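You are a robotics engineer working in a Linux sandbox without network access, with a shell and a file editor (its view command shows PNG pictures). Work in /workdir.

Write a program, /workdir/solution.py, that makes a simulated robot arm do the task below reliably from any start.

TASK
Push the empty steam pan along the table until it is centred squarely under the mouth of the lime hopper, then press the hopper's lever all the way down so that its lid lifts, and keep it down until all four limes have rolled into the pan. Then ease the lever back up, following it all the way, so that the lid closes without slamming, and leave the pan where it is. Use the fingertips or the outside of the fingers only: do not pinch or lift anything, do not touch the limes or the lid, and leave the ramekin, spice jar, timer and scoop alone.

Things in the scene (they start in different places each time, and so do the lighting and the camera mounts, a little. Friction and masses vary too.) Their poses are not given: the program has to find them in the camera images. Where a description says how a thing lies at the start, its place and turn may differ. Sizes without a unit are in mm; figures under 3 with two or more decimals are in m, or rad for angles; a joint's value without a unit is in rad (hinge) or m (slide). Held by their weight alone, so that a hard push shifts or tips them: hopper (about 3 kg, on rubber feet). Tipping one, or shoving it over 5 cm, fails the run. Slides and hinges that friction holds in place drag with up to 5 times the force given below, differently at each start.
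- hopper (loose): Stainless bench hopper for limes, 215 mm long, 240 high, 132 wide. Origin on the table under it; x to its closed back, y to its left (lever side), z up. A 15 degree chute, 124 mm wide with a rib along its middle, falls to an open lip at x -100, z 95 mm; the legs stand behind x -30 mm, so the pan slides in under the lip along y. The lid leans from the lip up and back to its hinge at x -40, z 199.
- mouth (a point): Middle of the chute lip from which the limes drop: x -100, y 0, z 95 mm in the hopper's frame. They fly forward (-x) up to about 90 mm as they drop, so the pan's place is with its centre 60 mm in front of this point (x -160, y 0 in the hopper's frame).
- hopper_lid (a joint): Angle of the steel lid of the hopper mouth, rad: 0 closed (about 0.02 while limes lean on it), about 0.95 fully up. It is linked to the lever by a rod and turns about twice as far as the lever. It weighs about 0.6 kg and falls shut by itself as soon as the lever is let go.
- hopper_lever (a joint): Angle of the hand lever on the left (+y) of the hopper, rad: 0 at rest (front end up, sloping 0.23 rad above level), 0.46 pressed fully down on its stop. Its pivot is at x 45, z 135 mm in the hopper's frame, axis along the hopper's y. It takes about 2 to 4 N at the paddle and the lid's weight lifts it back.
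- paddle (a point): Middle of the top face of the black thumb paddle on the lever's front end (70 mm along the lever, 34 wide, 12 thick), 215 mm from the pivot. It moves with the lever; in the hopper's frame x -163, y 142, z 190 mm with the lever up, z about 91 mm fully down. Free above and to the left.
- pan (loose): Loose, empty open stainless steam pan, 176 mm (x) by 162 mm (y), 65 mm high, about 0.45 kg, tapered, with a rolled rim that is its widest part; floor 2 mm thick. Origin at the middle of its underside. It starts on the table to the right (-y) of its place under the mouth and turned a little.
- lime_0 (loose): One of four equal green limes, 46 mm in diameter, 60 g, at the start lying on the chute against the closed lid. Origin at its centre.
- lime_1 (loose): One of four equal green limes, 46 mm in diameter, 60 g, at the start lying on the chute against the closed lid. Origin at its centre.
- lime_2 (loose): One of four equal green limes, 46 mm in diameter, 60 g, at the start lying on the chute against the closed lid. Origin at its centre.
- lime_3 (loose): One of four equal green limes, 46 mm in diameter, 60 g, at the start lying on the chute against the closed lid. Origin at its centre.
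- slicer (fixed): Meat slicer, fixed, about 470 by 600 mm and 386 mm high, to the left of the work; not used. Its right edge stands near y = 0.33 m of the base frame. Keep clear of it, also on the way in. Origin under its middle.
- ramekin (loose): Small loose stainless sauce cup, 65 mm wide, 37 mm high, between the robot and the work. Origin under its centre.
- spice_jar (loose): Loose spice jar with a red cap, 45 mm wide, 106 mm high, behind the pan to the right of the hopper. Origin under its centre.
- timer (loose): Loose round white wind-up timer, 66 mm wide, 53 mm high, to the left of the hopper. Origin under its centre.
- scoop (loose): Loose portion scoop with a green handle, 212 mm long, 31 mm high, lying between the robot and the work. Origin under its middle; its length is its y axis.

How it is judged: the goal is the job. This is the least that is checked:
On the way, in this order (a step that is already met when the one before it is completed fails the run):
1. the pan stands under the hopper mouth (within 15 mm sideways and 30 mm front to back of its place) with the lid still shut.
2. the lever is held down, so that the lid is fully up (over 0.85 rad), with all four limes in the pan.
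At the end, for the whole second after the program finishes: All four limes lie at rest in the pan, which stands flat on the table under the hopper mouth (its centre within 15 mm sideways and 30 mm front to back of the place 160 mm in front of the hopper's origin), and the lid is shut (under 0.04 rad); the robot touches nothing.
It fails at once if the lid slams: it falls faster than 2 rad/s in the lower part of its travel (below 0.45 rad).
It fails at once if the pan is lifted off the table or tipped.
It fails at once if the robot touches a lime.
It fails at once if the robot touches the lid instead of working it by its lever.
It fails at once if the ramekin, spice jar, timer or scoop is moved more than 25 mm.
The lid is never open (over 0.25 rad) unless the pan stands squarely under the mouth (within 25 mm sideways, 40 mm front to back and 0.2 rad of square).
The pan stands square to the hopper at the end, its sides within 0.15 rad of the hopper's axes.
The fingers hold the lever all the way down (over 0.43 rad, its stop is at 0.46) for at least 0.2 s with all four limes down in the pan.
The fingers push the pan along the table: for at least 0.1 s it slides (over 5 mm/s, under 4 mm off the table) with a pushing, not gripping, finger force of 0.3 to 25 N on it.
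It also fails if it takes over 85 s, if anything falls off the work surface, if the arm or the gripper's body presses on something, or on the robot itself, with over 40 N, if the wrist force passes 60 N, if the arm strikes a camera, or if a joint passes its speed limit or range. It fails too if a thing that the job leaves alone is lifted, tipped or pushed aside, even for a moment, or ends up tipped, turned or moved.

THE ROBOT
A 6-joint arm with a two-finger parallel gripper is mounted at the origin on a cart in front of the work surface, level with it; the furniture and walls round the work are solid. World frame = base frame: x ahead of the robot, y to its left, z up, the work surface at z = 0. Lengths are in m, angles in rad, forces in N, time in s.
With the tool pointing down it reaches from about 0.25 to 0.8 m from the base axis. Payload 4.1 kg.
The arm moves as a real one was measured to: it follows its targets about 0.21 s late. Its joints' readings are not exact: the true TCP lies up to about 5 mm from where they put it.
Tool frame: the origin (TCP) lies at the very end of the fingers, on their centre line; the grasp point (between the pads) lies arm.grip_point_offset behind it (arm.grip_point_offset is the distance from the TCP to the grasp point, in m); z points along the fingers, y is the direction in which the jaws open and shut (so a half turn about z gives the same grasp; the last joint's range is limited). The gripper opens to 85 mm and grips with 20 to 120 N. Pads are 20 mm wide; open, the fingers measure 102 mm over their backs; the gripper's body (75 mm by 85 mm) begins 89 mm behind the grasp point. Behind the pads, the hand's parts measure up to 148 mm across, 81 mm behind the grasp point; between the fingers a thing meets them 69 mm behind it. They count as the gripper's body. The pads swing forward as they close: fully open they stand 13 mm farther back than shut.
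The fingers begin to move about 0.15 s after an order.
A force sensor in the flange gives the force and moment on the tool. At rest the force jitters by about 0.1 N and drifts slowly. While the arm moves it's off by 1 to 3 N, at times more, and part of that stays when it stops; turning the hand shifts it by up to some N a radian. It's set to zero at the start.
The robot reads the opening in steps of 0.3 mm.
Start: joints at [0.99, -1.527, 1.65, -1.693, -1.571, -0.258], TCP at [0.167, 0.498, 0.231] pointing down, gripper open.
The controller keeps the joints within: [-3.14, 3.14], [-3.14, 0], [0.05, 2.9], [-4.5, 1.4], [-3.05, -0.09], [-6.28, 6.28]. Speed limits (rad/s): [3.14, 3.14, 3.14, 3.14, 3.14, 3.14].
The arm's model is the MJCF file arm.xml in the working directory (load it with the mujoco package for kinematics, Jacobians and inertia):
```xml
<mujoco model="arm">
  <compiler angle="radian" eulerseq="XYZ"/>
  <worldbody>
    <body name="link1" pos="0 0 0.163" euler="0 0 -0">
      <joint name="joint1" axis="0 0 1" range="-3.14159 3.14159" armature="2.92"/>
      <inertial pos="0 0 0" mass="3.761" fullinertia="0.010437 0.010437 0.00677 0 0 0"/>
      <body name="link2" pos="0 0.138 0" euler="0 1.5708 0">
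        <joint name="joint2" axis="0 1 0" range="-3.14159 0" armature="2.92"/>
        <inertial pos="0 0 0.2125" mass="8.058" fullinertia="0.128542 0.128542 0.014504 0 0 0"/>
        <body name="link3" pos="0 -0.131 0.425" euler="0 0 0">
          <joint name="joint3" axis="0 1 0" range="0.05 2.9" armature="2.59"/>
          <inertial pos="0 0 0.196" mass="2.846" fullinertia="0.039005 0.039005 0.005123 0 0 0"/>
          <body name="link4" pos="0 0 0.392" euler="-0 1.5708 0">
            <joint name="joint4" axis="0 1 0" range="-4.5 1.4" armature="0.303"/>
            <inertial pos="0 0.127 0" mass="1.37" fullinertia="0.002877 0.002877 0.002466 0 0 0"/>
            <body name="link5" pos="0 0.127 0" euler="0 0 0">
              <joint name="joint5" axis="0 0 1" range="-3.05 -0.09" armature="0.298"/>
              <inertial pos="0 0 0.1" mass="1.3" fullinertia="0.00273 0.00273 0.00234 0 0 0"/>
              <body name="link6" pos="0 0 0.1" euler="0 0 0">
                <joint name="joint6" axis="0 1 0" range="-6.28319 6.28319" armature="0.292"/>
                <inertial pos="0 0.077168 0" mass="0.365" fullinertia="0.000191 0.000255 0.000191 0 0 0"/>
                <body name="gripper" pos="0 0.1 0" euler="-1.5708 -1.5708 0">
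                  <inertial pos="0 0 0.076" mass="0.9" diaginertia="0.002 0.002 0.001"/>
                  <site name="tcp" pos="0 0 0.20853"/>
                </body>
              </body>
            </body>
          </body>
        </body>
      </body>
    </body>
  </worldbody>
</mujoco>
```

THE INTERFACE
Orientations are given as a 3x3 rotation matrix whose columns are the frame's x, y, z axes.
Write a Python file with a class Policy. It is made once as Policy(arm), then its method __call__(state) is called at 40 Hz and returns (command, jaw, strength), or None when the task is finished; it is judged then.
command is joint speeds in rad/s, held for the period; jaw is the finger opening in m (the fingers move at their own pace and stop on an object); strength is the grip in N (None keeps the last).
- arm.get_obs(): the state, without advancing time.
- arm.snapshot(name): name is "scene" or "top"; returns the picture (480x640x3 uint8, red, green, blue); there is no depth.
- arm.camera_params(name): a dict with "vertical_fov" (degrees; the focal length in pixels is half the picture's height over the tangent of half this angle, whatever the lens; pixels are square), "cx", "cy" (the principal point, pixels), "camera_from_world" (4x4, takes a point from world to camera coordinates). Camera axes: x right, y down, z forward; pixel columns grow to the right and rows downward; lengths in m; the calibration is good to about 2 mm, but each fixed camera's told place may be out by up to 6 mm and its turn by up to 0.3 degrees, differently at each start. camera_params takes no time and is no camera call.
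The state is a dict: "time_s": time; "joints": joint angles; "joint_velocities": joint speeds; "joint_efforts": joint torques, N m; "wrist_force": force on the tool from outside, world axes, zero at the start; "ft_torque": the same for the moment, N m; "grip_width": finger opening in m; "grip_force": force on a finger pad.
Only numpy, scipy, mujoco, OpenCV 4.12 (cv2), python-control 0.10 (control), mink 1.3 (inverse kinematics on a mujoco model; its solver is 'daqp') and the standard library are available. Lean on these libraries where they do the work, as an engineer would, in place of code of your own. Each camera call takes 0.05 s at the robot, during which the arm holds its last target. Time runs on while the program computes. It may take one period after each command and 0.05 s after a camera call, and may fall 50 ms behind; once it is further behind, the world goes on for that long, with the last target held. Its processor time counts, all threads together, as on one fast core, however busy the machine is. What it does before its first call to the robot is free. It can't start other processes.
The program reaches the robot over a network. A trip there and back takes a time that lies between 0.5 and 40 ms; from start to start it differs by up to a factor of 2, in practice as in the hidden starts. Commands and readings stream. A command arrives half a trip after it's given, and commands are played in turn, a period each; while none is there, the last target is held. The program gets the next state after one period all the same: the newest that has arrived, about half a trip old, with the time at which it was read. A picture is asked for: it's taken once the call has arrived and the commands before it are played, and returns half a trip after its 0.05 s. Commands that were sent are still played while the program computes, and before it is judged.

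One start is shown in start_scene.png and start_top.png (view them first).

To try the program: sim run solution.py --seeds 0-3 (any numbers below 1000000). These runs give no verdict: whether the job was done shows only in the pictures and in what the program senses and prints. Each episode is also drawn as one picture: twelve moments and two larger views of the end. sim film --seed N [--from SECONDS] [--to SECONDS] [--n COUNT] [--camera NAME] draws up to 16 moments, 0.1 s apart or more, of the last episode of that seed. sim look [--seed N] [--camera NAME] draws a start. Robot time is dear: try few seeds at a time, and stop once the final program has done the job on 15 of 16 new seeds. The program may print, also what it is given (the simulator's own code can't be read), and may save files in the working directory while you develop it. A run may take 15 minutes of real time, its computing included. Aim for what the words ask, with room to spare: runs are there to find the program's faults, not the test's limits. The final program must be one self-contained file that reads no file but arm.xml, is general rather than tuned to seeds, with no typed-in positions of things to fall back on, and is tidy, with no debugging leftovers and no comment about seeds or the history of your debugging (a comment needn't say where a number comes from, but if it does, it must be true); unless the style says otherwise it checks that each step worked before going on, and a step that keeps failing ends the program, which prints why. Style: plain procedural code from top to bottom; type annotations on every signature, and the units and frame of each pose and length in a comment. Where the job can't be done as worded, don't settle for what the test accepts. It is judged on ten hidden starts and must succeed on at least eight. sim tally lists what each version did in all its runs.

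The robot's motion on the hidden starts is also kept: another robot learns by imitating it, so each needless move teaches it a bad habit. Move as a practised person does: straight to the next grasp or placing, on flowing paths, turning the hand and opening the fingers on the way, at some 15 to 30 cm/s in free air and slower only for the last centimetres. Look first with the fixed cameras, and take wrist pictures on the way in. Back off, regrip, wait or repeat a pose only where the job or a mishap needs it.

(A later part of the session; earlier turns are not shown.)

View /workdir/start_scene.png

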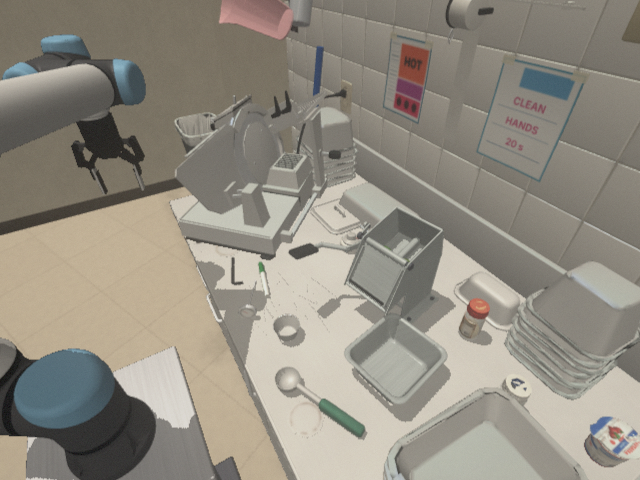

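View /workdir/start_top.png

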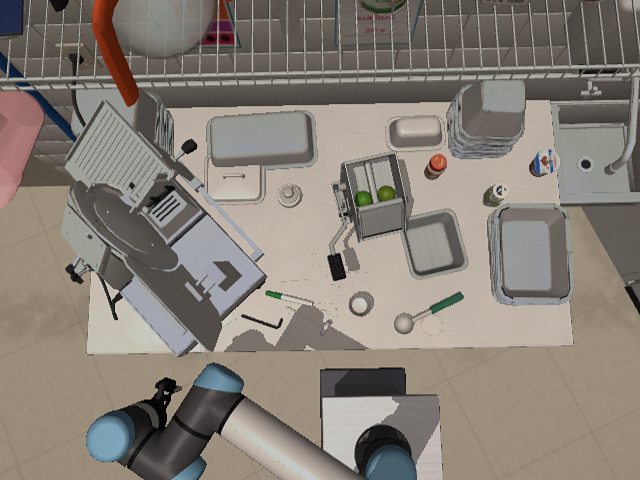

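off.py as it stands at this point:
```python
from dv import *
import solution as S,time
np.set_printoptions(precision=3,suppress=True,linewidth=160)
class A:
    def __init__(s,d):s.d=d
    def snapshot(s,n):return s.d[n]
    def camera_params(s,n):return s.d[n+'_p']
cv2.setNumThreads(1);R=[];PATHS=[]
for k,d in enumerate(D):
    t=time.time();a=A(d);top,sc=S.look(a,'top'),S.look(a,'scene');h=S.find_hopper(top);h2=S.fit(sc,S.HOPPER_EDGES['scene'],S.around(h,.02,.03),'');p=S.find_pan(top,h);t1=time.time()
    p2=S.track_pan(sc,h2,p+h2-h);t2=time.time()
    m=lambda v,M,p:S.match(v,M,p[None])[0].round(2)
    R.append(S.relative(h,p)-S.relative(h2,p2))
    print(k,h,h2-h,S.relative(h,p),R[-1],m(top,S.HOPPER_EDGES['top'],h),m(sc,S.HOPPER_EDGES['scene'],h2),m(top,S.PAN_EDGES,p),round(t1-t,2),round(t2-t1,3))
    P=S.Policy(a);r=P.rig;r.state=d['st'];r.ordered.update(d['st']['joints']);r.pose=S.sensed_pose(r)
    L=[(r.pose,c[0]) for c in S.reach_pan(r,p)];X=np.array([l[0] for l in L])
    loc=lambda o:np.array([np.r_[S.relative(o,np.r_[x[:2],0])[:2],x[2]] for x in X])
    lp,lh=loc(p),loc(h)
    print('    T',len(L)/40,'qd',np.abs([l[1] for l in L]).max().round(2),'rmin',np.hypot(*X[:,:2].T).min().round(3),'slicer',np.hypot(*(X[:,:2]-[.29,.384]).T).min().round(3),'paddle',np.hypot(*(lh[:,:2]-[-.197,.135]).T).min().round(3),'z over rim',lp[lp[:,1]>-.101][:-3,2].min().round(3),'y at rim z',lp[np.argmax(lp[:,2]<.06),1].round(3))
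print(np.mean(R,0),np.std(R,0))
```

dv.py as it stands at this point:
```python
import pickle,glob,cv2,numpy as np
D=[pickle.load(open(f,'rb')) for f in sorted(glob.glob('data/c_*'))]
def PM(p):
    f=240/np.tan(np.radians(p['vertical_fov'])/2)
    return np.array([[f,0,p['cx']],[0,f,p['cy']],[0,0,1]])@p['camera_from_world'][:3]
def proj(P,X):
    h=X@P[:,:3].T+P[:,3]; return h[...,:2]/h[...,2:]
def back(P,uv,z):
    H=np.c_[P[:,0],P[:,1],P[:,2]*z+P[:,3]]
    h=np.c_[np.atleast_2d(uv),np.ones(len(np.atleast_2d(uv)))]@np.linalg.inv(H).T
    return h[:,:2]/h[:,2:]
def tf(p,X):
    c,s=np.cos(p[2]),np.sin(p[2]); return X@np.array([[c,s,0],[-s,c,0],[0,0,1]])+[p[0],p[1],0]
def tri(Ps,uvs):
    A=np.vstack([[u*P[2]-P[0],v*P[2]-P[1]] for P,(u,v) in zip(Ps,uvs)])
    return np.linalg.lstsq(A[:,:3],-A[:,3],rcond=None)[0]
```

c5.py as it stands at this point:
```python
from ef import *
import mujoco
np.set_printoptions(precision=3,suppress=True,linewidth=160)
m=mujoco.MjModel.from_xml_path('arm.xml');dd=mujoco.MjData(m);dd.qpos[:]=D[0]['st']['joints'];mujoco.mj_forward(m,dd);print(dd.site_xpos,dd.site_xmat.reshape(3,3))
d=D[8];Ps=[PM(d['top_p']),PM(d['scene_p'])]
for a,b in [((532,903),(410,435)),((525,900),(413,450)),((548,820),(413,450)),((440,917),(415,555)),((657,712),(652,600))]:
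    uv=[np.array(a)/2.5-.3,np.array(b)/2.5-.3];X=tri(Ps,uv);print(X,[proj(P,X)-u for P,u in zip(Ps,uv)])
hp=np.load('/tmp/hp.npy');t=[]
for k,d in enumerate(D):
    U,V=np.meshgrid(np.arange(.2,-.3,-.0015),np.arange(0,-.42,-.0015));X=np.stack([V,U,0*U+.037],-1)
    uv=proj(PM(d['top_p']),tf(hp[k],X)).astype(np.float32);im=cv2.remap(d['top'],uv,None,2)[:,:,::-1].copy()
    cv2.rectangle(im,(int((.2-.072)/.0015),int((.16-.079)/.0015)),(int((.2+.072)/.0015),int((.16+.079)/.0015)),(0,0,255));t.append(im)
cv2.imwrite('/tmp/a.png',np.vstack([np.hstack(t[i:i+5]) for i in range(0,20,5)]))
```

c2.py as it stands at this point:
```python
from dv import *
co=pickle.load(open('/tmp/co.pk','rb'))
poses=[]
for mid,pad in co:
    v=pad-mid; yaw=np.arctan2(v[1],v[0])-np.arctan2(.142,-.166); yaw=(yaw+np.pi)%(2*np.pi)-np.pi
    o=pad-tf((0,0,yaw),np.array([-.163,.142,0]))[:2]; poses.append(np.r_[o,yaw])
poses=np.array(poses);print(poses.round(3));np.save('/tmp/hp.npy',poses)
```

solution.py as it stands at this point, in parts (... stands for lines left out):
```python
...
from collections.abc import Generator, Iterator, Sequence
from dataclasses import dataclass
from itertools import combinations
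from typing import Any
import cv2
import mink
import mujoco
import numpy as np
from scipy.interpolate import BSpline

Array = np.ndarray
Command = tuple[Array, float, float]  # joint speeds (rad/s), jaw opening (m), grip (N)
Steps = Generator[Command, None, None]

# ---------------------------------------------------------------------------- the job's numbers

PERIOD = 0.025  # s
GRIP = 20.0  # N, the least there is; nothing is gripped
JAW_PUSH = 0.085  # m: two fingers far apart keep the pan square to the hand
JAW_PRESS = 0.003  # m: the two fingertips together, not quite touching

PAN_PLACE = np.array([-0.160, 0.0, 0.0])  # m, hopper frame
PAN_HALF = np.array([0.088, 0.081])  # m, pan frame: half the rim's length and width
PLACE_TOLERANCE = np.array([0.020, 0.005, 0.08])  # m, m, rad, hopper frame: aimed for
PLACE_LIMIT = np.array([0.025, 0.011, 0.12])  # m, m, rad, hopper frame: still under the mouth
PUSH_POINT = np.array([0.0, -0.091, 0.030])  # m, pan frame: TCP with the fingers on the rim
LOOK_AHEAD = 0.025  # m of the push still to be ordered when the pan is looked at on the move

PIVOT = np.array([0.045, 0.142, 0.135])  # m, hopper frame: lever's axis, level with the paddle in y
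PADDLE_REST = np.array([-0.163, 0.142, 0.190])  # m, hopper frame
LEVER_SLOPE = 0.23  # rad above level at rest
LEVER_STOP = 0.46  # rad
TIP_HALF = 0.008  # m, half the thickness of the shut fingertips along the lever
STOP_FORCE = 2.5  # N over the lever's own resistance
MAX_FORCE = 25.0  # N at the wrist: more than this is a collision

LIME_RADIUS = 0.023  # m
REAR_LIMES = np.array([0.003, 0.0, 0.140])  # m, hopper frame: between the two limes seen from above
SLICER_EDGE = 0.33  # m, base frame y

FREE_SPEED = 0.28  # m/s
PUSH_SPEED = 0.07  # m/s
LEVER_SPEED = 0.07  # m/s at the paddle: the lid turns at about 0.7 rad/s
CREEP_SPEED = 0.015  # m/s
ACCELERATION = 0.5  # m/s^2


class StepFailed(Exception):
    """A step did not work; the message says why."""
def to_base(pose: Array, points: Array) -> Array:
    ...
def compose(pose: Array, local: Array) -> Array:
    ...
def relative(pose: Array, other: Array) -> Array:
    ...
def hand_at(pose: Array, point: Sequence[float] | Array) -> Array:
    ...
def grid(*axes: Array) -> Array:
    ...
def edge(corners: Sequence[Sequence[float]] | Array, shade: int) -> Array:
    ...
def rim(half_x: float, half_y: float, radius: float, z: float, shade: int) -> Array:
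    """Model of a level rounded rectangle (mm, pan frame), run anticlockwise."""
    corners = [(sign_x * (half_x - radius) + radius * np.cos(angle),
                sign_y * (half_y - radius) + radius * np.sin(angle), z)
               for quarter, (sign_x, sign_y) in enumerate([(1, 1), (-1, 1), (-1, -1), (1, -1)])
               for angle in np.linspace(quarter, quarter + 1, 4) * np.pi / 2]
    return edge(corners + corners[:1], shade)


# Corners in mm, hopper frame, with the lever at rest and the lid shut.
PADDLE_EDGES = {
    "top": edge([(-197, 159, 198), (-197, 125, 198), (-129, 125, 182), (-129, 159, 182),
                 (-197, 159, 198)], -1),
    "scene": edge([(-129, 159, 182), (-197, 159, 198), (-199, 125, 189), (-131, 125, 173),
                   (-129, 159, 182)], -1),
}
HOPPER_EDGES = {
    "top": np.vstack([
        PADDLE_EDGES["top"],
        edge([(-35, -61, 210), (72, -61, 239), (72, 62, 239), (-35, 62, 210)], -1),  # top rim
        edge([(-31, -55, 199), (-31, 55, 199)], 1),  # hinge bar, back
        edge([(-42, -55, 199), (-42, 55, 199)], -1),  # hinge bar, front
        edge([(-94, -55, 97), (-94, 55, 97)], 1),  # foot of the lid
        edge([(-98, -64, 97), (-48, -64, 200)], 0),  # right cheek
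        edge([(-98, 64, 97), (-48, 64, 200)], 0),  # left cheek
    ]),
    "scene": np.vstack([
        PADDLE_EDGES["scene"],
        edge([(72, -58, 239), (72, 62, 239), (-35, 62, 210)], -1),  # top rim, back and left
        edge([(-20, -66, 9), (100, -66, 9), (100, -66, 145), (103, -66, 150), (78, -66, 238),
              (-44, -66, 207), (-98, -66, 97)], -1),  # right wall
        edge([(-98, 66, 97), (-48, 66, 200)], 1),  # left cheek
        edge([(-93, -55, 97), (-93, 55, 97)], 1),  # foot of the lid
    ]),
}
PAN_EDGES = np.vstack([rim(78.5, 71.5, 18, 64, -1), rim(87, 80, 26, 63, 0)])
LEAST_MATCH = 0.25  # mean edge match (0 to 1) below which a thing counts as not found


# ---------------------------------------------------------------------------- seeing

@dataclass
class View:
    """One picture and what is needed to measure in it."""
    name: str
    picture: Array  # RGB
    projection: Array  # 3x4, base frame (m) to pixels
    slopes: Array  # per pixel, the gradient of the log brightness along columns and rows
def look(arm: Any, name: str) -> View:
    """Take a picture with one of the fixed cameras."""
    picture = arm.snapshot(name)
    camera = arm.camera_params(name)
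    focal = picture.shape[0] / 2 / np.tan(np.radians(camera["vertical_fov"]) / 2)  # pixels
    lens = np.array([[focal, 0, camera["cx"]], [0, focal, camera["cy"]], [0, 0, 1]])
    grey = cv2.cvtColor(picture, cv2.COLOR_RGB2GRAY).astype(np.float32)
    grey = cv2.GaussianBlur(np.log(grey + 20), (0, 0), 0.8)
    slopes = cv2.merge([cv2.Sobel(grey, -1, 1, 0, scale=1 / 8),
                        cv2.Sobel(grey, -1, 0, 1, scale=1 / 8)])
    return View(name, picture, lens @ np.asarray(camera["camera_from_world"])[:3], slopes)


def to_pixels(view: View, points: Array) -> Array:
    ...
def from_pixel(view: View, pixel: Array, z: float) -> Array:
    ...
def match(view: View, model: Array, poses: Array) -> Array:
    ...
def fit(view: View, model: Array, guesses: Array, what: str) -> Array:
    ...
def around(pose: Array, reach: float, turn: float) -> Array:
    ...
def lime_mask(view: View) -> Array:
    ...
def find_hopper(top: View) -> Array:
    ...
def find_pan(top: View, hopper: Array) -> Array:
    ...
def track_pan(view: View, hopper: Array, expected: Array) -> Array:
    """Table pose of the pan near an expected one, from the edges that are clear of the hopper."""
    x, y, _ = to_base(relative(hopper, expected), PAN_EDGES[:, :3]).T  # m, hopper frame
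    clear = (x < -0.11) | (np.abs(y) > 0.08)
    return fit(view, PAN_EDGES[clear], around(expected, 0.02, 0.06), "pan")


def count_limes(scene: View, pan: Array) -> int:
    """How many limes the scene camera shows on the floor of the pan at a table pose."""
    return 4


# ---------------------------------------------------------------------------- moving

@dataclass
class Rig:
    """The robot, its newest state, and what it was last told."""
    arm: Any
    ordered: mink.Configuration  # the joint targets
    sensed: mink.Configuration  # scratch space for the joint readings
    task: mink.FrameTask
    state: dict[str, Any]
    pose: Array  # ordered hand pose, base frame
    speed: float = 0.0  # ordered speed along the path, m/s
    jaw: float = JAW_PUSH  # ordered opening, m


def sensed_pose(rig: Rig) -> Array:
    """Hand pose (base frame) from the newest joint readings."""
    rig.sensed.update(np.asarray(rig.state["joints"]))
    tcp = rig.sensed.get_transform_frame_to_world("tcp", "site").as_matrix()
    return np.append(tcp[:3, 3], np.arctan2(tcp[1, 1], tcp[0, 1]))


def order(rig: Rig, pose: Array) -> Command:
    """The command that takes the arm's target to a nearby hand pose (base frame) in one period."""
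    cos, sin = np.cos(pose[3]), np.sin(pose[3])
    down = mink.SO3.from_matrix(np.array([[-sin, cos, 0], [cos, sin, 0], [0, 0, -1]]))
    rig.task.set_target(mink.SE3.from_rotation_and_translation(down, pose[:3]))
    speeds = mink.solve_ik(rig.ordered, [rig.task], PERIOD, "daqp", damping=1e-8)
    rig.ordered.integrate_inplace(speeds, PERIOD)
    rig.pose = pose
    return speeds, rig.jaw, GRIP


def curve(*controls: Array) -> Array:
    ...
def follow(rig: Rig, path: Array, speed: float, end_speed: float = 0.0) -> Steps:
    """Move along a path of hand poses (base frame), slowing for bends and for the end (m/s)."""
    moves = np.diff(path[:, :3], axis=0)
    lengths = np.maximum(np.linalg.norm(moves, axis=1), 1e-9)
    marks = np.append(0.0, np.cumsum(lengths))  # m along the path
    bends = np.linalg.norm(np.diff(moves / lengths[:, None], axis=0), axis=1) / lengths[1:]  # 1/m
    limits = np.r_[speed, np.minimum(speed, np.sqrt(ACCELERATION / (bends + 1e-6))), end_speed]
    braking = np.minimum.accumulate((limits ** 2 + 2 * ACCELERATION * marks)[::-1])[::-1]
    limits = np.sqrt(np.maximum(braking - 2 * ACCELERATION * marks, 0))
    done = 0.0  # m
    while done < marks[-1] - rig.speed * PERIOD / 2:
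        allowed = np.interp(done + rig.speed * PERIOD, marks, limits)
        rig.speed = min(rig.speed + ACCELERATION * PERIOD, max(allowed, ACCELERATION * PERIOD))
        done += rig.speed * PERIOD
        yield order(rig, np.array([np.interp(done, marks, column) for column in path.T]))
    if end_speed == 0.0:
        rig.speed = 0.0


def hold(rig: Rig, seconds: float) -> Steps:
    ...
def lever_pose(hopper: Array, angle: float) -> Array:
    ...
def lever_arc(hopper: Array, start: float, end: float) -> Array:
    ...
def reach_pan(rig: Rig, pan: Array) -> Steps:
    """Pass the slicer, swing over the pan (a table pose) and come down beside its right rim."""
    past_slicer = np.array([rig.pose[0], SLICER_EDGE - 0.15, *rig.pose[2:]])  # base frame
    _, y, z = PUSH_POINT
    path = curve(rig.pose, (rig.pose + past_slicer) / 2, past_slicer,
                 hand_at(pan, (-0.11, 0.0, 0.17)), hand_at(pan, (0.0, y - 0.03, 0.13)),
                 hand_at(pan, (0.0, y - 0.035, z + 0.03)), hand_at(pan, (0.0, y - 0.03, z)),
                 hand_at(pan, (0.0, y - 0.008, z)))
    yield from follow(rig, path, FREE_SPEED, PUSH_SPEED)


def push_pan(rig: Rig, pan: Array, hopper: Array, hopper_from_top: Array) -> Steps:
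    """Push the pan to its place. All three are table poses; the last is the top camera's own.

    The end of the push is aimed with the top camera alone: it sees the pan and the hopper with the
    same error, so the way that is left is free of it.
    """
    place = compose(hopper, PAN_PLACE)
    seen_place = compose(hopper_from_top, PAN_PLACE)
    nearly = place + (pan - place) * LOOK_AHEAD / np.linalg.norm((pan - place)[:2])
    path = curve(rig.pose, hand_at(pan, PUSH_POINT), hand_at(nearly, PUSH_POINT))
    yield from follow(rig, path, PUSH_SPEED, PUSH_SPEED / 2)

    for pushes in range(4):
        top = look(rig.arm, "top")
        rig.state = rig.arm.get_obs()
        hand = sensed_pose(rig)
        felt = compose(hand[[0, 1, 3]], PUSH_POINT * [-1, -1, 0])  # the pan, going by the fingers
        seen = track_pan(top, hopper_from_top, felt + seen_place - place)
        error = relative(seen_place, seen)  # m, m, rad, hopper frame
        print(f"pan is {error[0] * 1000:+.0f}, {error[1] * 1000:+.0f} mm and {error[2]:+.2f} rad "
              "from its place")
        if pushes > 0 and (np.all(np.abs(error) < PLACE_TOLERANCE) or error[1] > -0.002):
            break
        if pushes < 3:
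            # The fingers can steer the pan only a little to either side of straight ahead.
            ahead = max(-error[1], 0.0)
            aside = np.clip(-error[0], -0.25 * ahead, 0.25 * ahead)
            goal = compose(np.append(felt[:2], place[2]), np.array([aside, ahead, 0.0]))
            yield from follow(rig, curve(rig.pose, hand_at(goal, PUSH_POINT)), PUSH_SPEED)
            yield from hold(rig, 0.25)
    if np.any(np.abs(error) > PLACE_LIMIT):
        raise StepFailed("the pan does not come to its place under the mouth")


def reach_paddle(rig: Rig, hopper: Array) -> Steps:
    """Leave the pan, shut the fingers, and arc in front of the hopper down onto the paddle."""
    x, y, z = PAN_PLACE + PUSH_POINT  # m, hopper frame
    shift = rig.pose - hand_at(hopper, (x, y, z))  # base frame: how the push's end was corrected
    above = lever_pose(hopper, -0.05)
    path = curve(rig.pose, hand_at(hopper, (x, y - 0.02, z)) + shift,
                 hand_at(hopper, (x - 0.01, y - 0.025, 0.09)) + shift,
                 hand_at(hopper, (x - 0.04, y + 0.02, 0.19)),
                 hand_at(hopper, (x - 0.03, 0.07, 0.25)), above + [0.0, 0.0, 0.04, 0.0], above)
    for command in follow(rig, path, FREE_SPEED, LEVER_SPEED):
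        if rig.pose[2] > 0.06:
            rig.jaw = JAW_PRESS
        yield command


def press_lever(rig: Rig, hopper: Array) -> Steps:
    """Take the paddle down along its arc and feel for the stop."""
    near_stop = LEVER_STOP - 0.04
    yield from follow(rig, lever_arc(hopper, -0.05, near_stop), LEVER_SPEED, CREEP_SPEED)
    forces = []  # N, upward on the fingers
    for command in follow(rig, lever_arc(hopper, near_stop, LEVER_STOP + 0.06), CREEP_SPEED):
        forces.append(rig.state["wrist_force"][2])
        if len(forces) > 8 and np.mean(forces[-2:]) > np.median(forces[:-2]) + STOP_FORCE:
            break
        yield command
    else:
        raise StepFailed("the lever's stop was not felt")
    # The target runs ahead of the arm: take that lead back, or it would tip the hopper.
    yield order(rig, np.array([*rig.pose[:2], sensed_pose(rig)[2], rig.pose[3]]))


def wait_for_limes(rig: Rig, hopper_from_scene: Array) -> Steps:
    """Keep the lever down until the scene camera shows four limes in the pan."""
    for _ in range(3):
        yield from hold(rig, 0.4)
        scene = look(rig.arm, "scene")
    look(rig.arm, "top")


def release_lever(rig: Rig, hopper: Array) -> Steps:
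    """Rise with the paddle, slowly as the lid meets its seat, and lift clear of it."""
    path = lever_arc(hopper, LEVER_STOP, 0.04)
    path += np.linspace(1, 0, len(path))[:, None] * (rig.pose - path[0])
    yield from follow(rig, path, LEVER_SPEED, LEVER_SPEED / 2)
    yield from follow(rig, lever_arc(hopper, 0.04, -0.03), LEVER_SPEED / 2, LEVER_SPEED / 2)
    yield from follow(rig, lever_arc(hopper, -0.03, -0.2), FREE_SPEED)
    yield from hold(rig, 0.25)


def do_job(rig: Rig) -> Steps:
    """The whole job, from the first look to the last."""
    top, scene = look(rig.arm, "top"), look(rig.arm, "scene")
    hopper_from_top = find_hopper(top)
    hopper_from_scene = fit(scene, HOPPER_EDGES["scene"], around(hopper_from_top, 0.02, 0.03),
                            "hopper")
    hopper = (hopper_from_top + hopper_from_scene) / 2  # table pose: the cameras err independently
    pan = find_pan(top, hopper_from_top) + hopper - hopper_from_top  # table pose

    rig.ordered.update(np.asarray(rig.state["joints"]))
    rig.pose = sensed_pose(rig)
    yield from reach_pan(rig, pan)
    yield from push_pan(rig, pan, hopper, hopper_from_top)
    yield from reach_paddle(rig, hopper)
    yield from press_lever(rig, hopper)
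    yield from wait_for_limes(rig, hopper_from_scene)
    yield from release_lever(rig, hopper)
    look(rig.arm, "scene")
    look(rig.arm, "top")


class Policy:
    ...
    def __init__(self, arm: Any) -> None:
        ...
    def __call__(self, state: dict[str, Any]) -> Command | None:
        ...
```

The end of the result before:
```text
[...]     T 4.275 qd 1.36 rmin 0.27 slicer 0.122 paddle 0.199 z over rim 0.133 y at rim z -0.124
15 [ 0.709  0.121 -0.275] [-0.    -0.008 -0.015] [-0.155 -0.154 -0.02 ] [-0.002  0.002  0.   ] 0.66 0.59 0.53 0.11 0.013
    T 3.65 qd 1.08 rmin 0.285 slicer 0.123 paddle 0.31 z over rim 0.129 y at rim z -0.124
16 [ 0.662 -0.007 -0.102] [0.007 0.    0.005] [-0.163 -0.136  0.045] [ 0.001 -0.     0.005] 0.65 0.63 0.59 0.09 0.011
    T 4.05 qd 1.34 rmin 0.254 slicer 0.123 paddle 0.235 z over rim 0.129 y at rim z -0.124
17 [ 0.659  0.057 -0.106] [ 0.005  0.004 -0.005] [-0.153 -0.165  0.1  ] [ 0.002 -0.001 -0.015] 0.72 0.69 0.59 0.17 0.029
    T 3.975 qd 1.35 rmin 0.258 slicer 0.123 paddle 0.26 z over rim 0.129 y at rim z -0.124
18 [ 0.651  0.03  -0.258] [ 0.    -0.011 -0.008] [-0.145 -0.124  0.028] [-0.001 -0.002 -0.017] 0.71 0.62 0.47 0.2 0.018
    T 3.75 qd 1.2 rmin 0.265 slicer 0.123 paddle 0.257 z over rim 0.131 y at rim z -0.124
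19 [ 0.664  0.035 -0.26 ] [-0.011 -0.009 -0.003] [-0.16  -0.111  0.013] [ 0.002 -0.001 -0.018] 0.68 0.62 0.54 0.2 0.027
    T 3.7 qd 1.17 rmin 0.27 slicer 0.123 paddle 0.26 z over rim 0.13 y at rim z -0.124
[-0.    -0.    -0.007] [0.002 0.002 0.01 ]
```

```bash
cd /workdir; sed -i 's/(-0.11, 0.0, 0.17)/(-0.07, 0.04, 0.16)/; s/(0.0, y - 0.03, 0.13)/(0.0, y - 0.03, 0.12)/' solution.py; python off.py | grep ' T ' | cut -c1-130| sort -k6 | head -3; cat solution.py wrap.txt > dev.py; time sim run dev.py --seeds 2; ls pics data/r_*
```

```text
    T 4.025 qd 1.26 rmin 0.268 slicer 0.123 paddle 0.205 z over rim 0.117 y at rim z -0.124
    T 3.95 qd 1.27 rmin 0.273 slicer 0.123 paddle 0.233 z over rim 0.116 y at rim z -0.124
    T 3.775 qd 1.13 rmin 0.28 slicer 0.123 paddle 0.225 z over rim 0.116 y at rim z -0.124
seed 2: ran (16.47 s)
  peaks (forces smoothed over 0.04 s; joint_speed as a share of its limit): {'wrist_N': 10.0, 'joint_speed': 0.33}
  printed:
    pan is +2, -31 mm and -0.04 rad from its place
    pan is +0, +3 mm and +0.01 rad from its place
seed 2 drawn, picture: /workdir/pics/film_21_2.png
1 run
data/r_1799216247.57.pk

pics:
film_21_2.png
look_1.png

real	1m16.706s
user	0m0.075s
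sys	0m0.021s
```

View /workdir/pics/film_21_2.png

```bash
cd /workdir; cat > pl.py <<'E'
import pickle,glob,sys,numpy as np,cv2,matplotlib;matplotlib.use('Agg');import matplotlib.pyplot as plt
L=pickle.load(open(sorted(glob.glob('data/r_*'))[int(sys.argv[1])],'rb'));s=np.array(L['s']);t=s[:,0]
f,a=plt.subplots(5,1,figsize=(18,14),sharex=True)
a[0].plot(t,s[:,3],t,s[:,7]);a[0].set_ylabel('z')
a[1].plot(t,np.r_[0,np.linalg.norm(np.diff(s[:,1:4],axis=0),axis=1)*40],t,np.r_[0,np.linalg.norm(np.diff(s[:,5:8],axis=0),axis=1)/np.maximum(np.diff(t),.01)]);a[1].set_ylabel('speed')
a[2].plot(t,s[:,9:12]);a[2].set_ylabel('F');a[3].plot(t,(s[:,1:4]-s[:,5:8])*1000);a[3].set_ylim(-8,8);a[4].plot(t,s[:,13],t,s[:,12])
for x in a:x.grid()
plt.tight_layout();plt.savefig('/tmp/a.png')
im=[cv2.resize((v[2][130:340,270:500] if v[1]=='top' else v[2][190:400,250:480])[:,:,::-1],None,fx=2,fy=2,interpolation=2) for v in L['v'][2:]]
im+=[im[0]*0]*(-len(im)%4);cv2.imwrite('/tmp/b.png',np.vstack([np.hstack(im[i:i+4]) for i in range(0,len(im),4)]))
E
python pl.py -1
```

View /tmp/a.png

View /tmp/b.png

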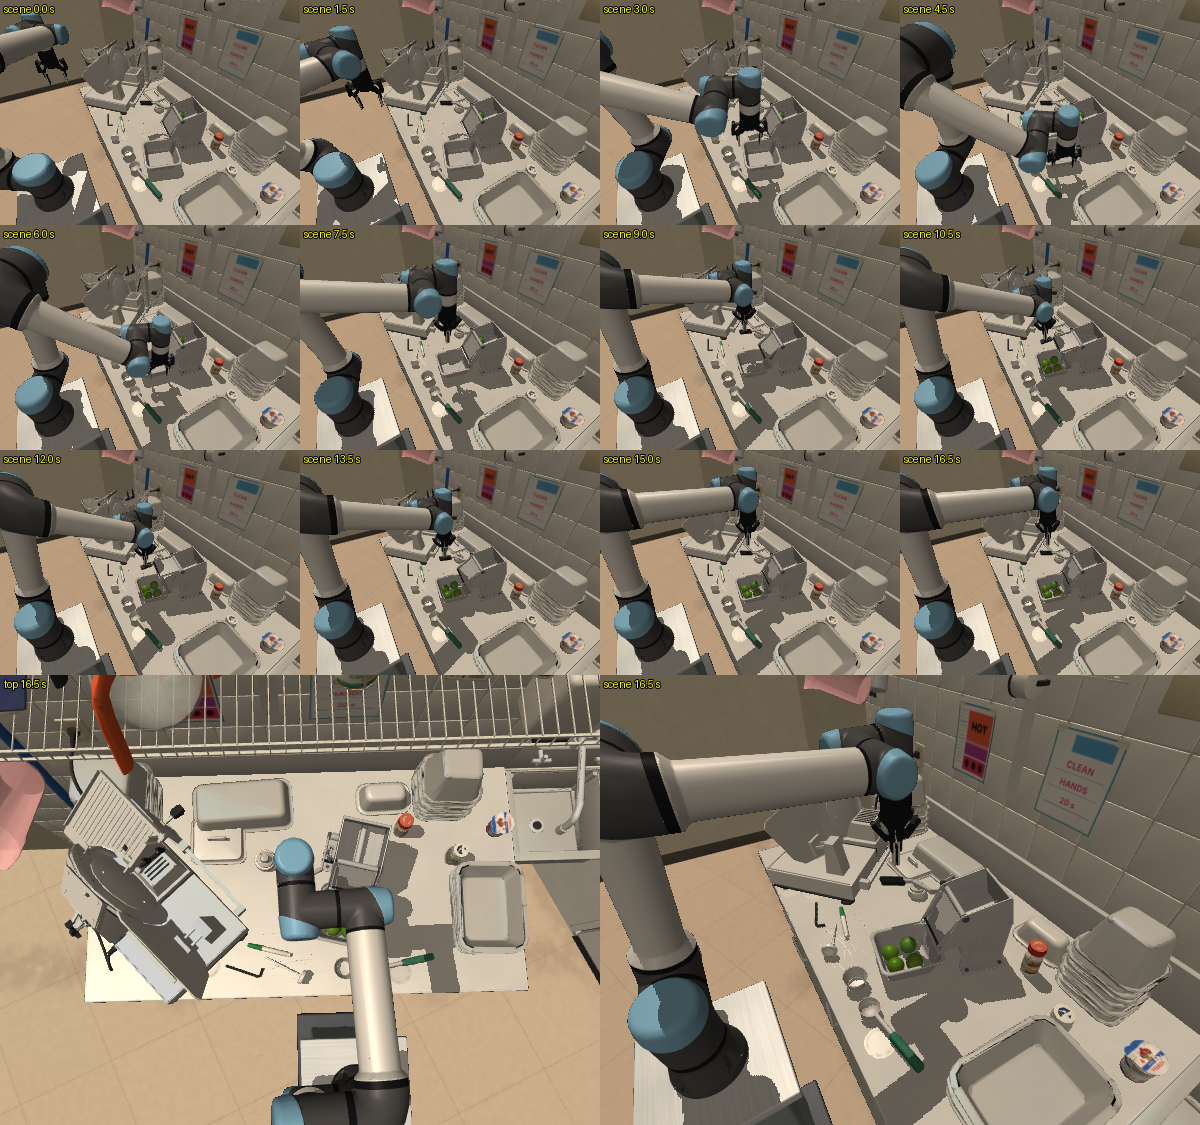

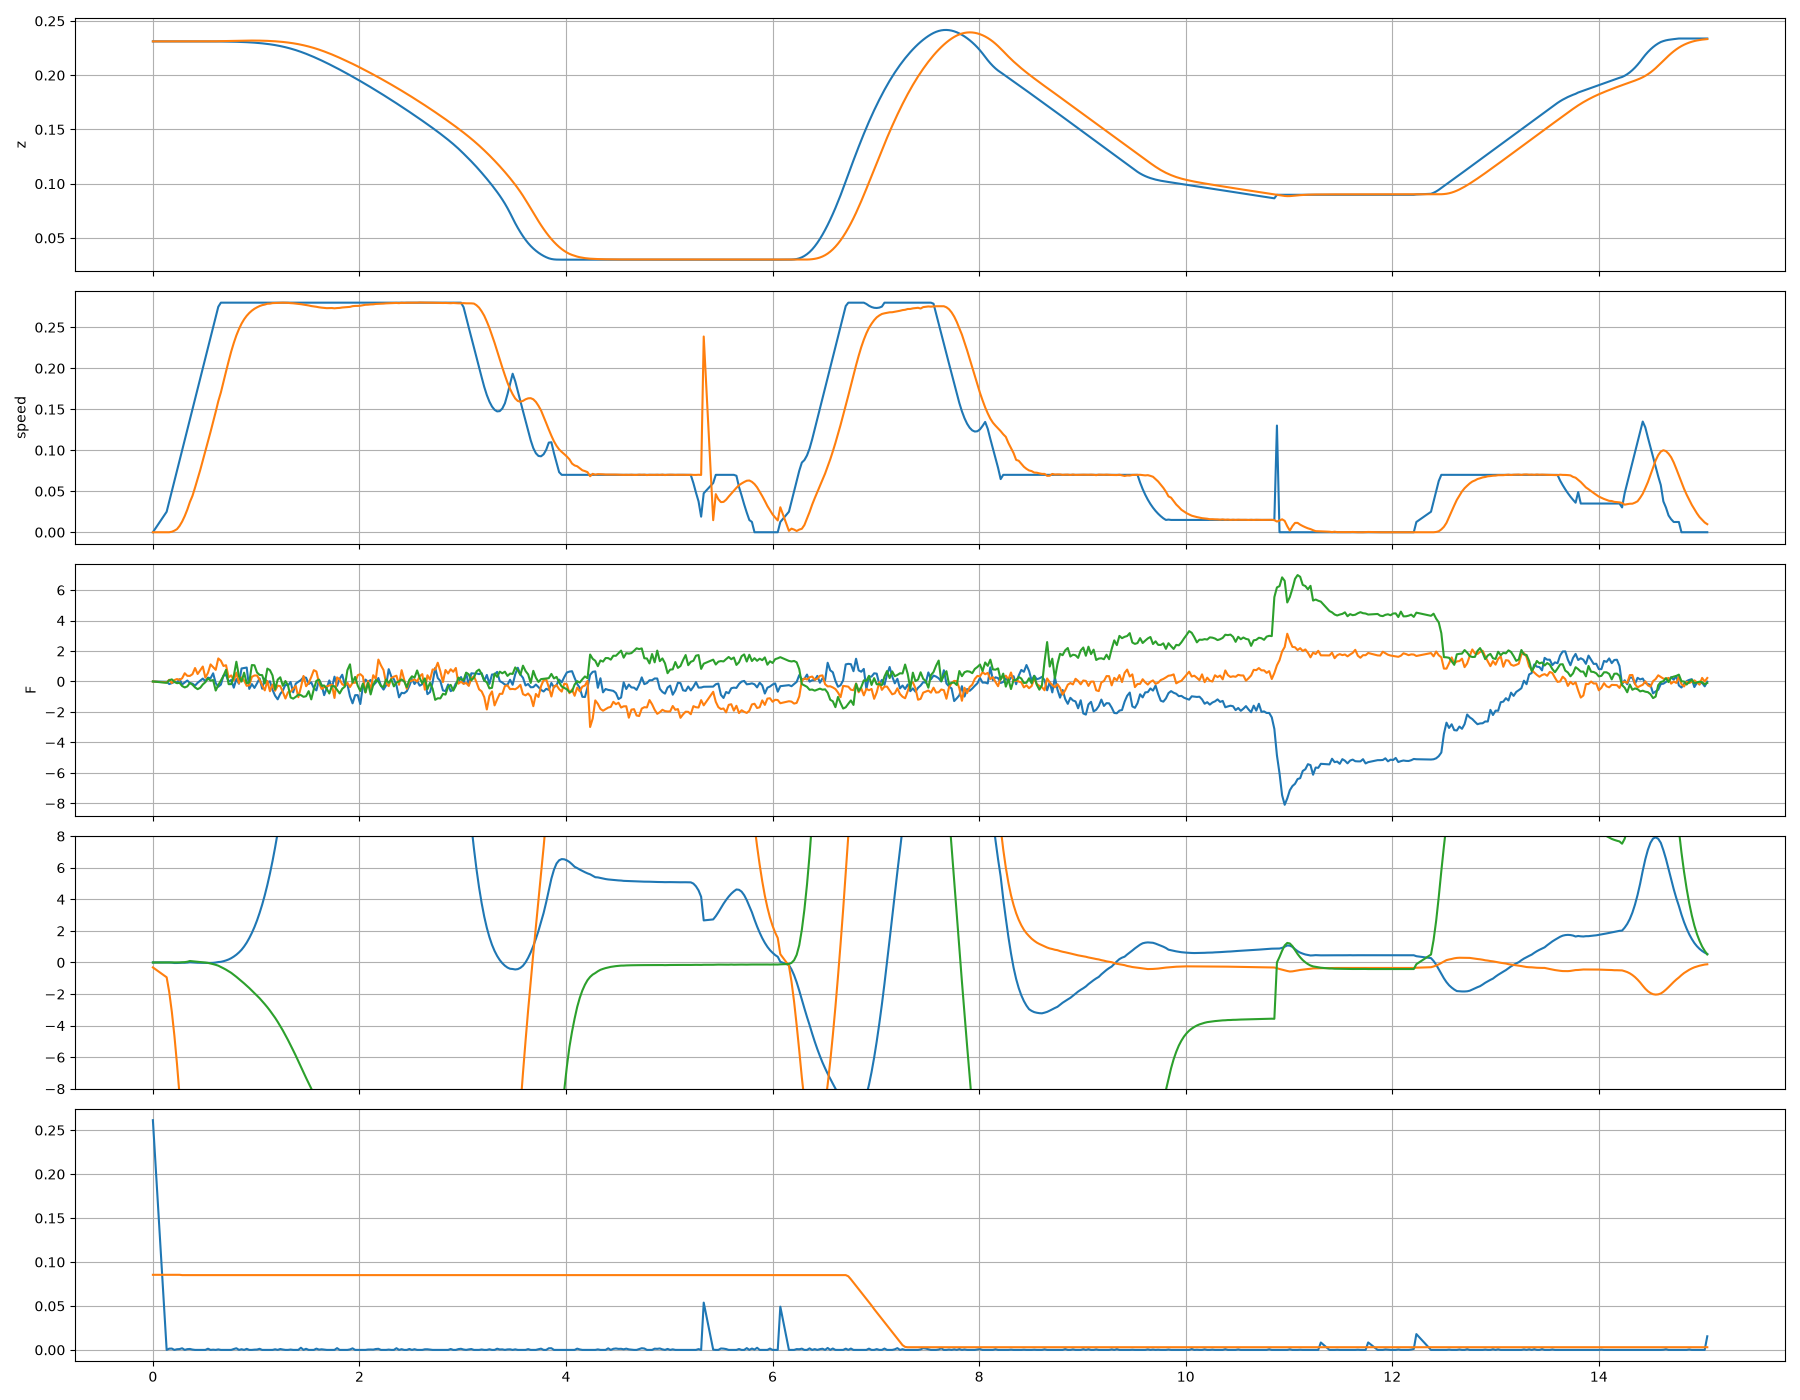

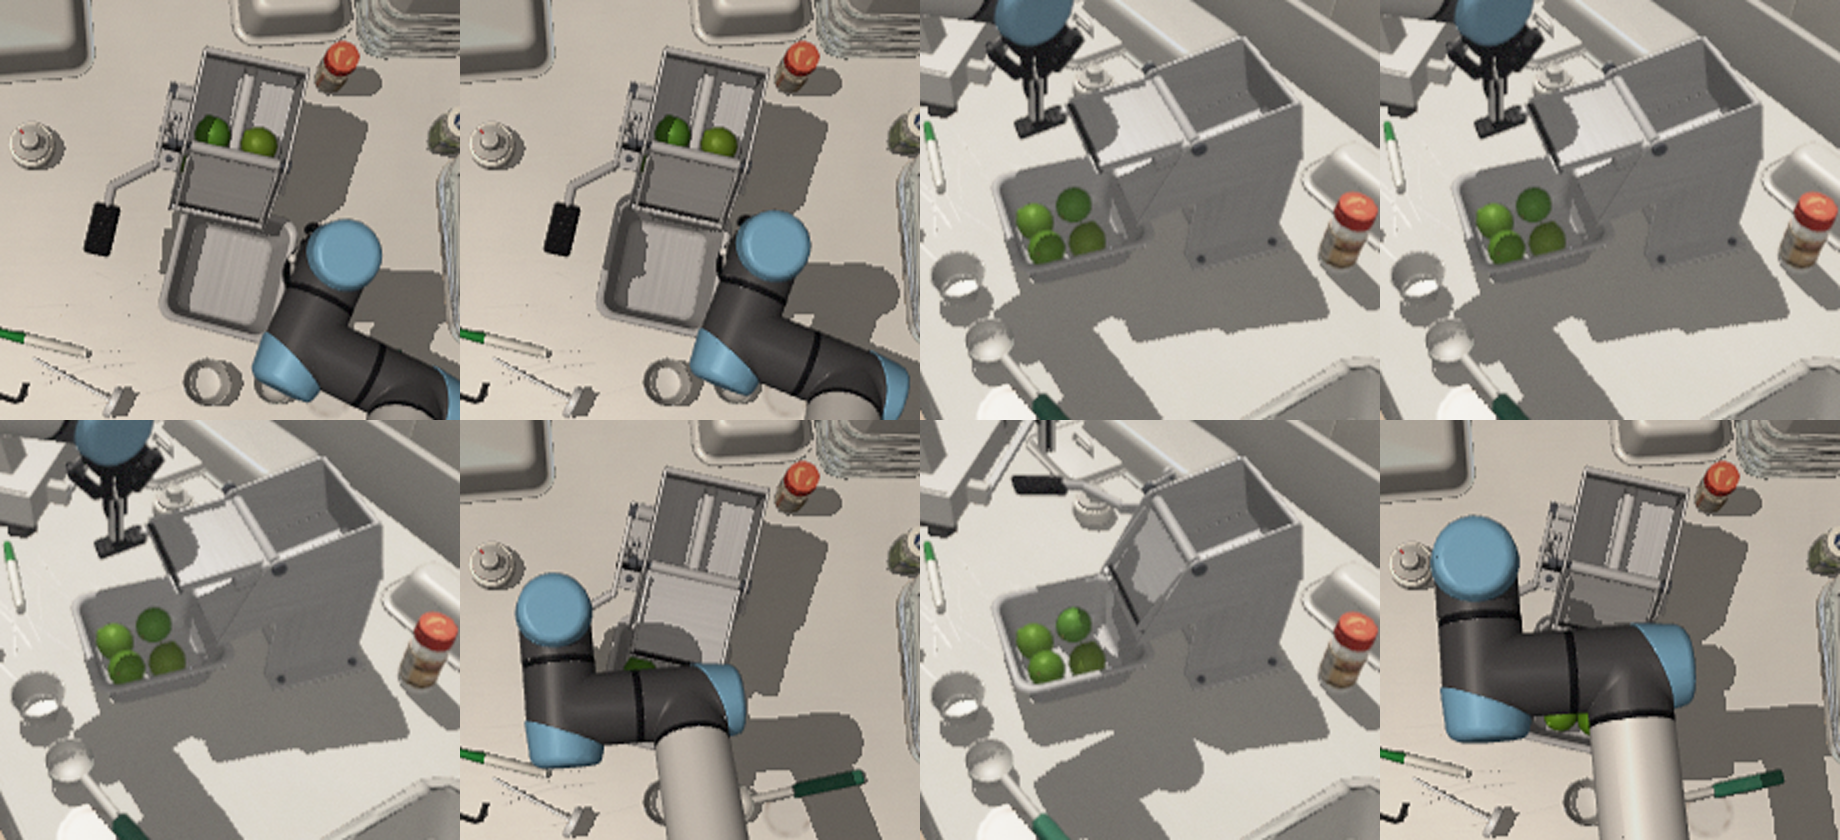

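```bash
cd /workdir; cat > ed.py <<'E'
s=open('solution.py').read()
def rep(a,b):
    global s
    assert s.count(a)==1,a
    s=s.replace(a,b)
def between(a,b,new):
    global s
    i=s.index(a);j=s.index(b,i);s=s[:i]+new+s[j:]
between('def count_limes','\n\n# ----','''def count_limes(scene: View, pan: Array) -> int:
    """How many limes (up to four) the scene camera shows on the floor of the pan at a table pose.

    Four lime-sized discs are laid on the green inside the rim, each in turn where it covers most
    that the others leave; a disc counts if a fair part of it is green that only it explains.
    """
    opening = to_pixels(scene, to_base(pan, PAN_OPENING[:, :3])).round().astype(np.int32)
    left, top, width, height = cv2.boundingRect(opening)
    inside = cv2.fillPoly(np.zeros((height, width), np.float32), [opening - [left, top]], 1.0)
    worth = inside * (2.0 * lime_mask(scene)[top:top + height, left:left + width] - 1.0)

    spots = to_base(pan, grid(np.arange(-0.052, 0.053, 0.002), np.arange(-0.044, 0.045, 0.002),
                              np.array([LIME_RADIUS + 0.002])))  # lime centres, base frame
    pixels = np.clip(to_pixels(scene, spots).round().astype(int) - [left, top],
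                     0, [width - 1, height - 1])
    depth = scene.projection[2] @ np.append(spots.mean(axis=0), 1.0)  # m
    radius = scene.focal * LIME_RADIUS / depth  # pixels
    reach = np.arange(-int(radius), int(radius) + 1)
    disc = (np.hypot(*np.meshgrid(reach, reach)) <= radius).astype(np.float32)
    rows, columns = np.indices(worth.shape)

    laid: dict[int, tuple[int, float]] = {}  # disc number: its spot, and the share it explains
    for number in list(range(LIMES)) * 3:
        laid.pop(number, None)
        unexplained, free = worth.copy(), np.ones(len(spots), bool)
        for spot, _ in laid.values():
            unexplained[np.hypot(columns - pixels[spot, 0], rows - pixels[spot, 1]) <= radius] = 0
            free &= np.linalg.norm(spots - spots[spot], axis=1) > 1.5 * LIME_RADIUS
        gains = cv2.filter2D(unexplained, -1, disc / disc.sum(), borderType=cv2.BORDER_CONSTANT)
        gains = np.where(free, gains[pixels[:, 1], pixels[:, 0]], -1.0)
        if gains.max() > 0.15:
            laid[number] = gains.argmax(), gains.max()
    return len(laid)
''')
rep('''    laid: dict[int, tuple[int, float]] = {}  # disc number: its spot, and the share it explains
''','''    laid: dict[int, int] = {}  # the spot of each disc that counts
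''')
rep('for spot, _ in laid','for spot in laid');rep('gains.argmax(), gains.max()','gains.argmax()')
rep('PAN_EDGES = np.vstack([rim(78.5, 71.5, 18, 64, -1), rim(87, 80, 26, 63, 0)])','PAN_OPENING = rim(78.5, 71.5, 18, 64, -1)\nPAN_EDGES = np.vstack([PAN_OPENING, rim(87, 80, 26, 63, 0)])')
rep('    picture: Array  # RGB\n','    picture: Array  # RGB\n    focal: float  # pixels\n')
rep('View(name, picture, lens @ np.asarray(camera["camera_from_world"])[:3], slopes)','View(name, picture, focal, lens @ np.asarray(camera["camera_from_world"])[:3], slopes)')
rep('LIME_RADIUS = 0.023  # m\n','LIMES = 4\nLIME_RADIUS = 0.023  # m\n')
rep('PAN_HALF = np.array([0.088, 0.081])  # m, pan frame: half the rim\'s length and width\n','')
rep('PERIOD = 0.025  # s\n','PERIOD = 0.025  # s\nCAMERA_TIME = 0.05  # s that a picture takes\nSETTLE_TIME = 0.25  # s for the arm to catch up with its target\n')
rep('PUSH_SPEED = 0.07','PUSH_SPEED = 0.08')
rep('LEVER_SPEED = 0.07  # m/s at the paddle: the lid turns at about 0.7 rad/s','LEVER_SPEED = 0.08  # m/s at the paddle: the lid turns at about 0.8 rad/s')
rep('''def sensed_pose(rig: Rig) -> Array:
    """Hand pose (base frame) from the newest joint readings."""
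    rig.sensed.update(np.asarray(rig.state["joints"]))
''','''def sensed_pose(rig: Rig, ago: float = 0.0) -> Array:
    """Hand pose (base frame) at the newest joint readings, or a short time (s) before them."""
    rig.sensed.update(rig.state["joints"] - ago * rig.state["joint_velocities"])
''')
rep('''    cos, sin = np.cos(pose[3]), np.sin(pose[3])
''','''    force = np.linalg.norm(rig.state["wrist_force"])
    if force > MAX_FORCE:
        raise StepFailed(f"the hand ran into something ({force:.0f} N)")
    cos, sin = np.cos(pose[3]), np.sin(pose[3])
''')
rep('''    braking = np.min''','''    half = len(limits) // 2
    limits[half:] = np.minimum.accumulate(limits[half:])  # no spurts between the last bends
    braking = np.min''')
between('def push_pan','def reach_paddle','''def push_pan(rig: Rig, pan: Array, hopper: Array,
             hopper_from_top: Array) -> Generator[Command, None, Array]:
    """Push the pan to its place; returns where it ends as (x, y, yaw) in the hopper's frame.

    The arguments are table poses, the last one as the top camera has it. The end of the push is
    aimed with that camera alone: it sees pan and hopper with the same error, which drops out.
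    """
    place = compose(hopper, PAN_PLACE)
    seen_place = compose(hopper_from_top, PAN_PLACE)
    nearly = place + (pan - place) * LOOK_AHEAD / np.linalg.norm((pan - place)[:2])
    path = curve(rig.pose, hand_at(pan, PUSH_POINT), hand_at(nearly, PUSH_POINT))
    yield from follow(rig, path, PUSH_SPEED, PUSH_SPEED)

    felt, error = look_at_pan(rig, hopper_from_top, seen_place - place)
    for _ in range(3):
        ahead = max(-error[1], 0.0)  # m
        aside = np.clip(-error[0], -0.25 * ahead, 0.25 * ahead)  # m: a push can steer only a little
        goal = compose(np.append(felt[:2], place[2]), np.array([aside, ahead, 0.0]))
        yield from follow(rig, curve(rig.pose, hand_at(goal, PUSH_POINT)), 0.6 * PUSH_SPEED)
        yield from hold(rig, SETTLE_TIME)
        felt, error = look_at_pan(rig, hopper_from_top, seen_place - place)
        if error[1] > -SHORT_BY:
            break
    if np.any(np.abs(error) > PLACE_LIMIT):
        raise StepFailed("the pan does not come to its place under the mouth")
    return PAN_PLACE + error


''')
rep('def push_pan(','''def look_at_pan(rig: Rig, hopper_from_top: Array, camera_error: Array) -> tuple[Array, Array]:
    """The pushed pan's table pose going by the fingers, and its (x, y, yaw) off its place as seen.

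    `camera_error` (m, m, rad, base frame) is about what the top camera adds to a table pose.
    """
    top = look(rig.arm, "top")
    rig.state = rig.arm.get_obs()
    hand = sensed_pose(rig, ago=CAMERA_TIME)
    felt = compose(hand[[0, 1, 3]], PUSH_POINT * [-1, -1, 0])
    seen = track_pan(top, hopper_from_top, felt + camera_error)
    error = relative(hopper_from_top, seen) - PAN_PLACE
    print(f"pan off its place: {error[0] * 1000:+.0f} mm lengthways, {error[1] * 1000:+.0f} mm "
          f"sideways, {error[2]:+.2f} rad")
    return felt, error


def push_pan(''')
rep('PLACE_TOLERANCE = np.array([0.020, 0.005, 0.08])  # m, m, rad, hopper frame: aimed for\n','SHORT_BY = 0.005  # m: a pan farther short of its place than this is pushed on\n')
rep('[0.025, 0.011, 0.12]','[0.026, 0.012, 0.12]')
between('    # The target runs ahead','def release_lever','''    print(f"lever on its stop at {forces[-1]:.1f} N, "
          f"{(sensed_pose(rig) - lever_pose(hopper, LEVER_STOP))[2] * 1000:+.0f} mm from expected")
    # The target runs ahead of the arm: take most of that lead back, or it would tip the hopper.
    yield order(rig, sensed_pose(rig) - [0.0, 0.0, STOP_PRESS, 0.0])


def wait_for_limes(rig: Rig, pan_from_scene: Array) -> Steps:
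    """Keep the lever down until the scene camera shows all limes in the pan (a table pose)."""
    for _ in range(16):
        yield from hold(rig, SETTLE_TIME)
        count = count_limes(look(rig.arm, "scene"), pan_from_scene)
        if count == LIMES:
            yield from hold(rig, 0.3)
            return
    raise StepFailed(f"only {count} limes are seen in the pan")


''')
rep('MAX_FORCE = 25.0','STOP_PRESS = 0.0003  # m that the target stays below the hand to keep the lever on its stop\nMAX_FORCE = 25.0')
rep('''    yield from follow(rig, lever_arc(hopper, -0.03, -0.2), FREE_SPEED)
    yield from hold(rig, 0.25)
''','''    yield from follow(rig, lever_arc(hopper, -0.03, -0.18), FREE_SPEED)
    yield from hold(rig, SETTLE_TIME)


def check_result(scene: View, hopper: Array, pan: Array) -> None:
    """See that the lever is up, and pan and limes in place (table poses as this camera had them)."""
    if match(scene, PADDLE_EDGES["scene"], around(hopper, 0.004, 0.0)).max() < 2 * LEAST_MATCH:
        raise StepFailed("the lever is not back at rest, so the lid is not shut")
    count = count_limes(scene, pan)
    if count < LIMES:
        raise StepFailed(f"only {count} limes are seen in the pan at the end")
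    print("done: four limes in the pan, lid shut")
''')
rep('lever is up, and pan and limes in place (table poses as this camera had them)','lever is up and the limes in the pan (table poses as this camera had them)')
between('    yield from push_pan','\n\nclass Policy','''    pan_in_hopper = yield from push_pan(rig, pan, hopper, hopper_from_top)
    pan_from_scene = compose(hopper_from_scene, pan_in_hopper)  # table pose
    yield from reach_paddle(rig, hopper)
    try:
        yield from press_lever(rig, hopper)
        yield from wait_for_limes(rig, pan_from_scene)
    except StepFailed:
        yield from release_lever(rig, hopper)
        raise
    yield from release_lever(rig, hopper)
    check_result(look(rig.arm, "scene"), hopper_from_scene, pan_from_scene)
''')
open('solution.py','w').write(s)
E
python ed.py; cat > tl.py <<'E'
from dv import *
import solution as S,time
rng=np.random.default_rng(0)
class A:
    def __init__(s,d):s.d=d
    def snapshot(s,n):return s.d[n]
    def camera_params(s,n):return s.d[n+'_p']
hp=np.load('/tmp/hp.npy');cv2.setNumThreads(1)
for n in (2,3,4):
  res=[];t=0
  for it in range(300):
    k=it%20;v=S.look(A(D[k]),'scene');pan=S.compose(hp[k],S.PAN_PLACE)
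    while True:
        c=np.clip(rng.uniform(-1.3,1.3,(500,n,2)),-1,1)*[.046,.039]
        dd=np.linalg.norm(c[:,:,None]-c[:,None],axis=-1)+np.eye(n)
        ok=np.flatnonzero(dd.min((1,2))>.046)
        if len(ok):c=c[ok[dd[ok].sum((1,2)).argmin() if it%2 else 0]];break
    X=S.to_base(pan,np.c_[c,np.full(n,.025)]);m=np.zeros((480,640),np.uint8)
    for x in X:
        u=rng.normal(size=(600,3));u*=.0225/np.linalg.norm(u,axis=1)[:,None]
        pts=S.to_pixels(v,x+u).astype(np.float32);hull=cv2.convexHull(pts)[:,0];ce=hull.mean(0);hull=ce+(hull-ce)*rng.uniform(.9,1.03)
        cv2.fillPoly(m,[(hull*16).astype(np.int32)],1,shift=4)
    o=cv2.fillPoly(m*0,[S.to_pixels(v,S.to_base(pan,S.PAN_OPENING[:,:3])).round().astype(np.int32)],1)
    v.picture=np.where((m*o)[...,None],[70,120,30],[120,120,120]).astype(np.uint8)
    t0=time.time();res.append(S.count_limes(v,pan+rng.normal(size=3)*[.002,.002,.015]));t+=time.time()-t0
  print(n,np.bincount(res),t/300)
E
python tl.py; python - <<'E'
s=open('/workdir/wrap.txt').read()
s+='''
_fit=fit
def fit(view,model,g,what):
    p=_fit(view,model,g,what); _LOG.setdefault('f',[]).append(p); print('  match',view.name,what,match(view,model,p[None]).round(2)); return p
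_cr=check_result
def check_result(scene,h,p):
    print('  paddle',match(scene, PADDLE_EDGES["scene"], around(h, 0.004, 0.0)).max().round(2)); _cr(scene,h,p)
'''
open('/workdir/wrap.txt','w').write(s)
E
```

```text
2 [  0   0 300] 0.019584252039591472
3 [  0   0   1 296   3] 0.01812832276026408
4 [  0   0   0   1 299] 0.019779194990793864
```

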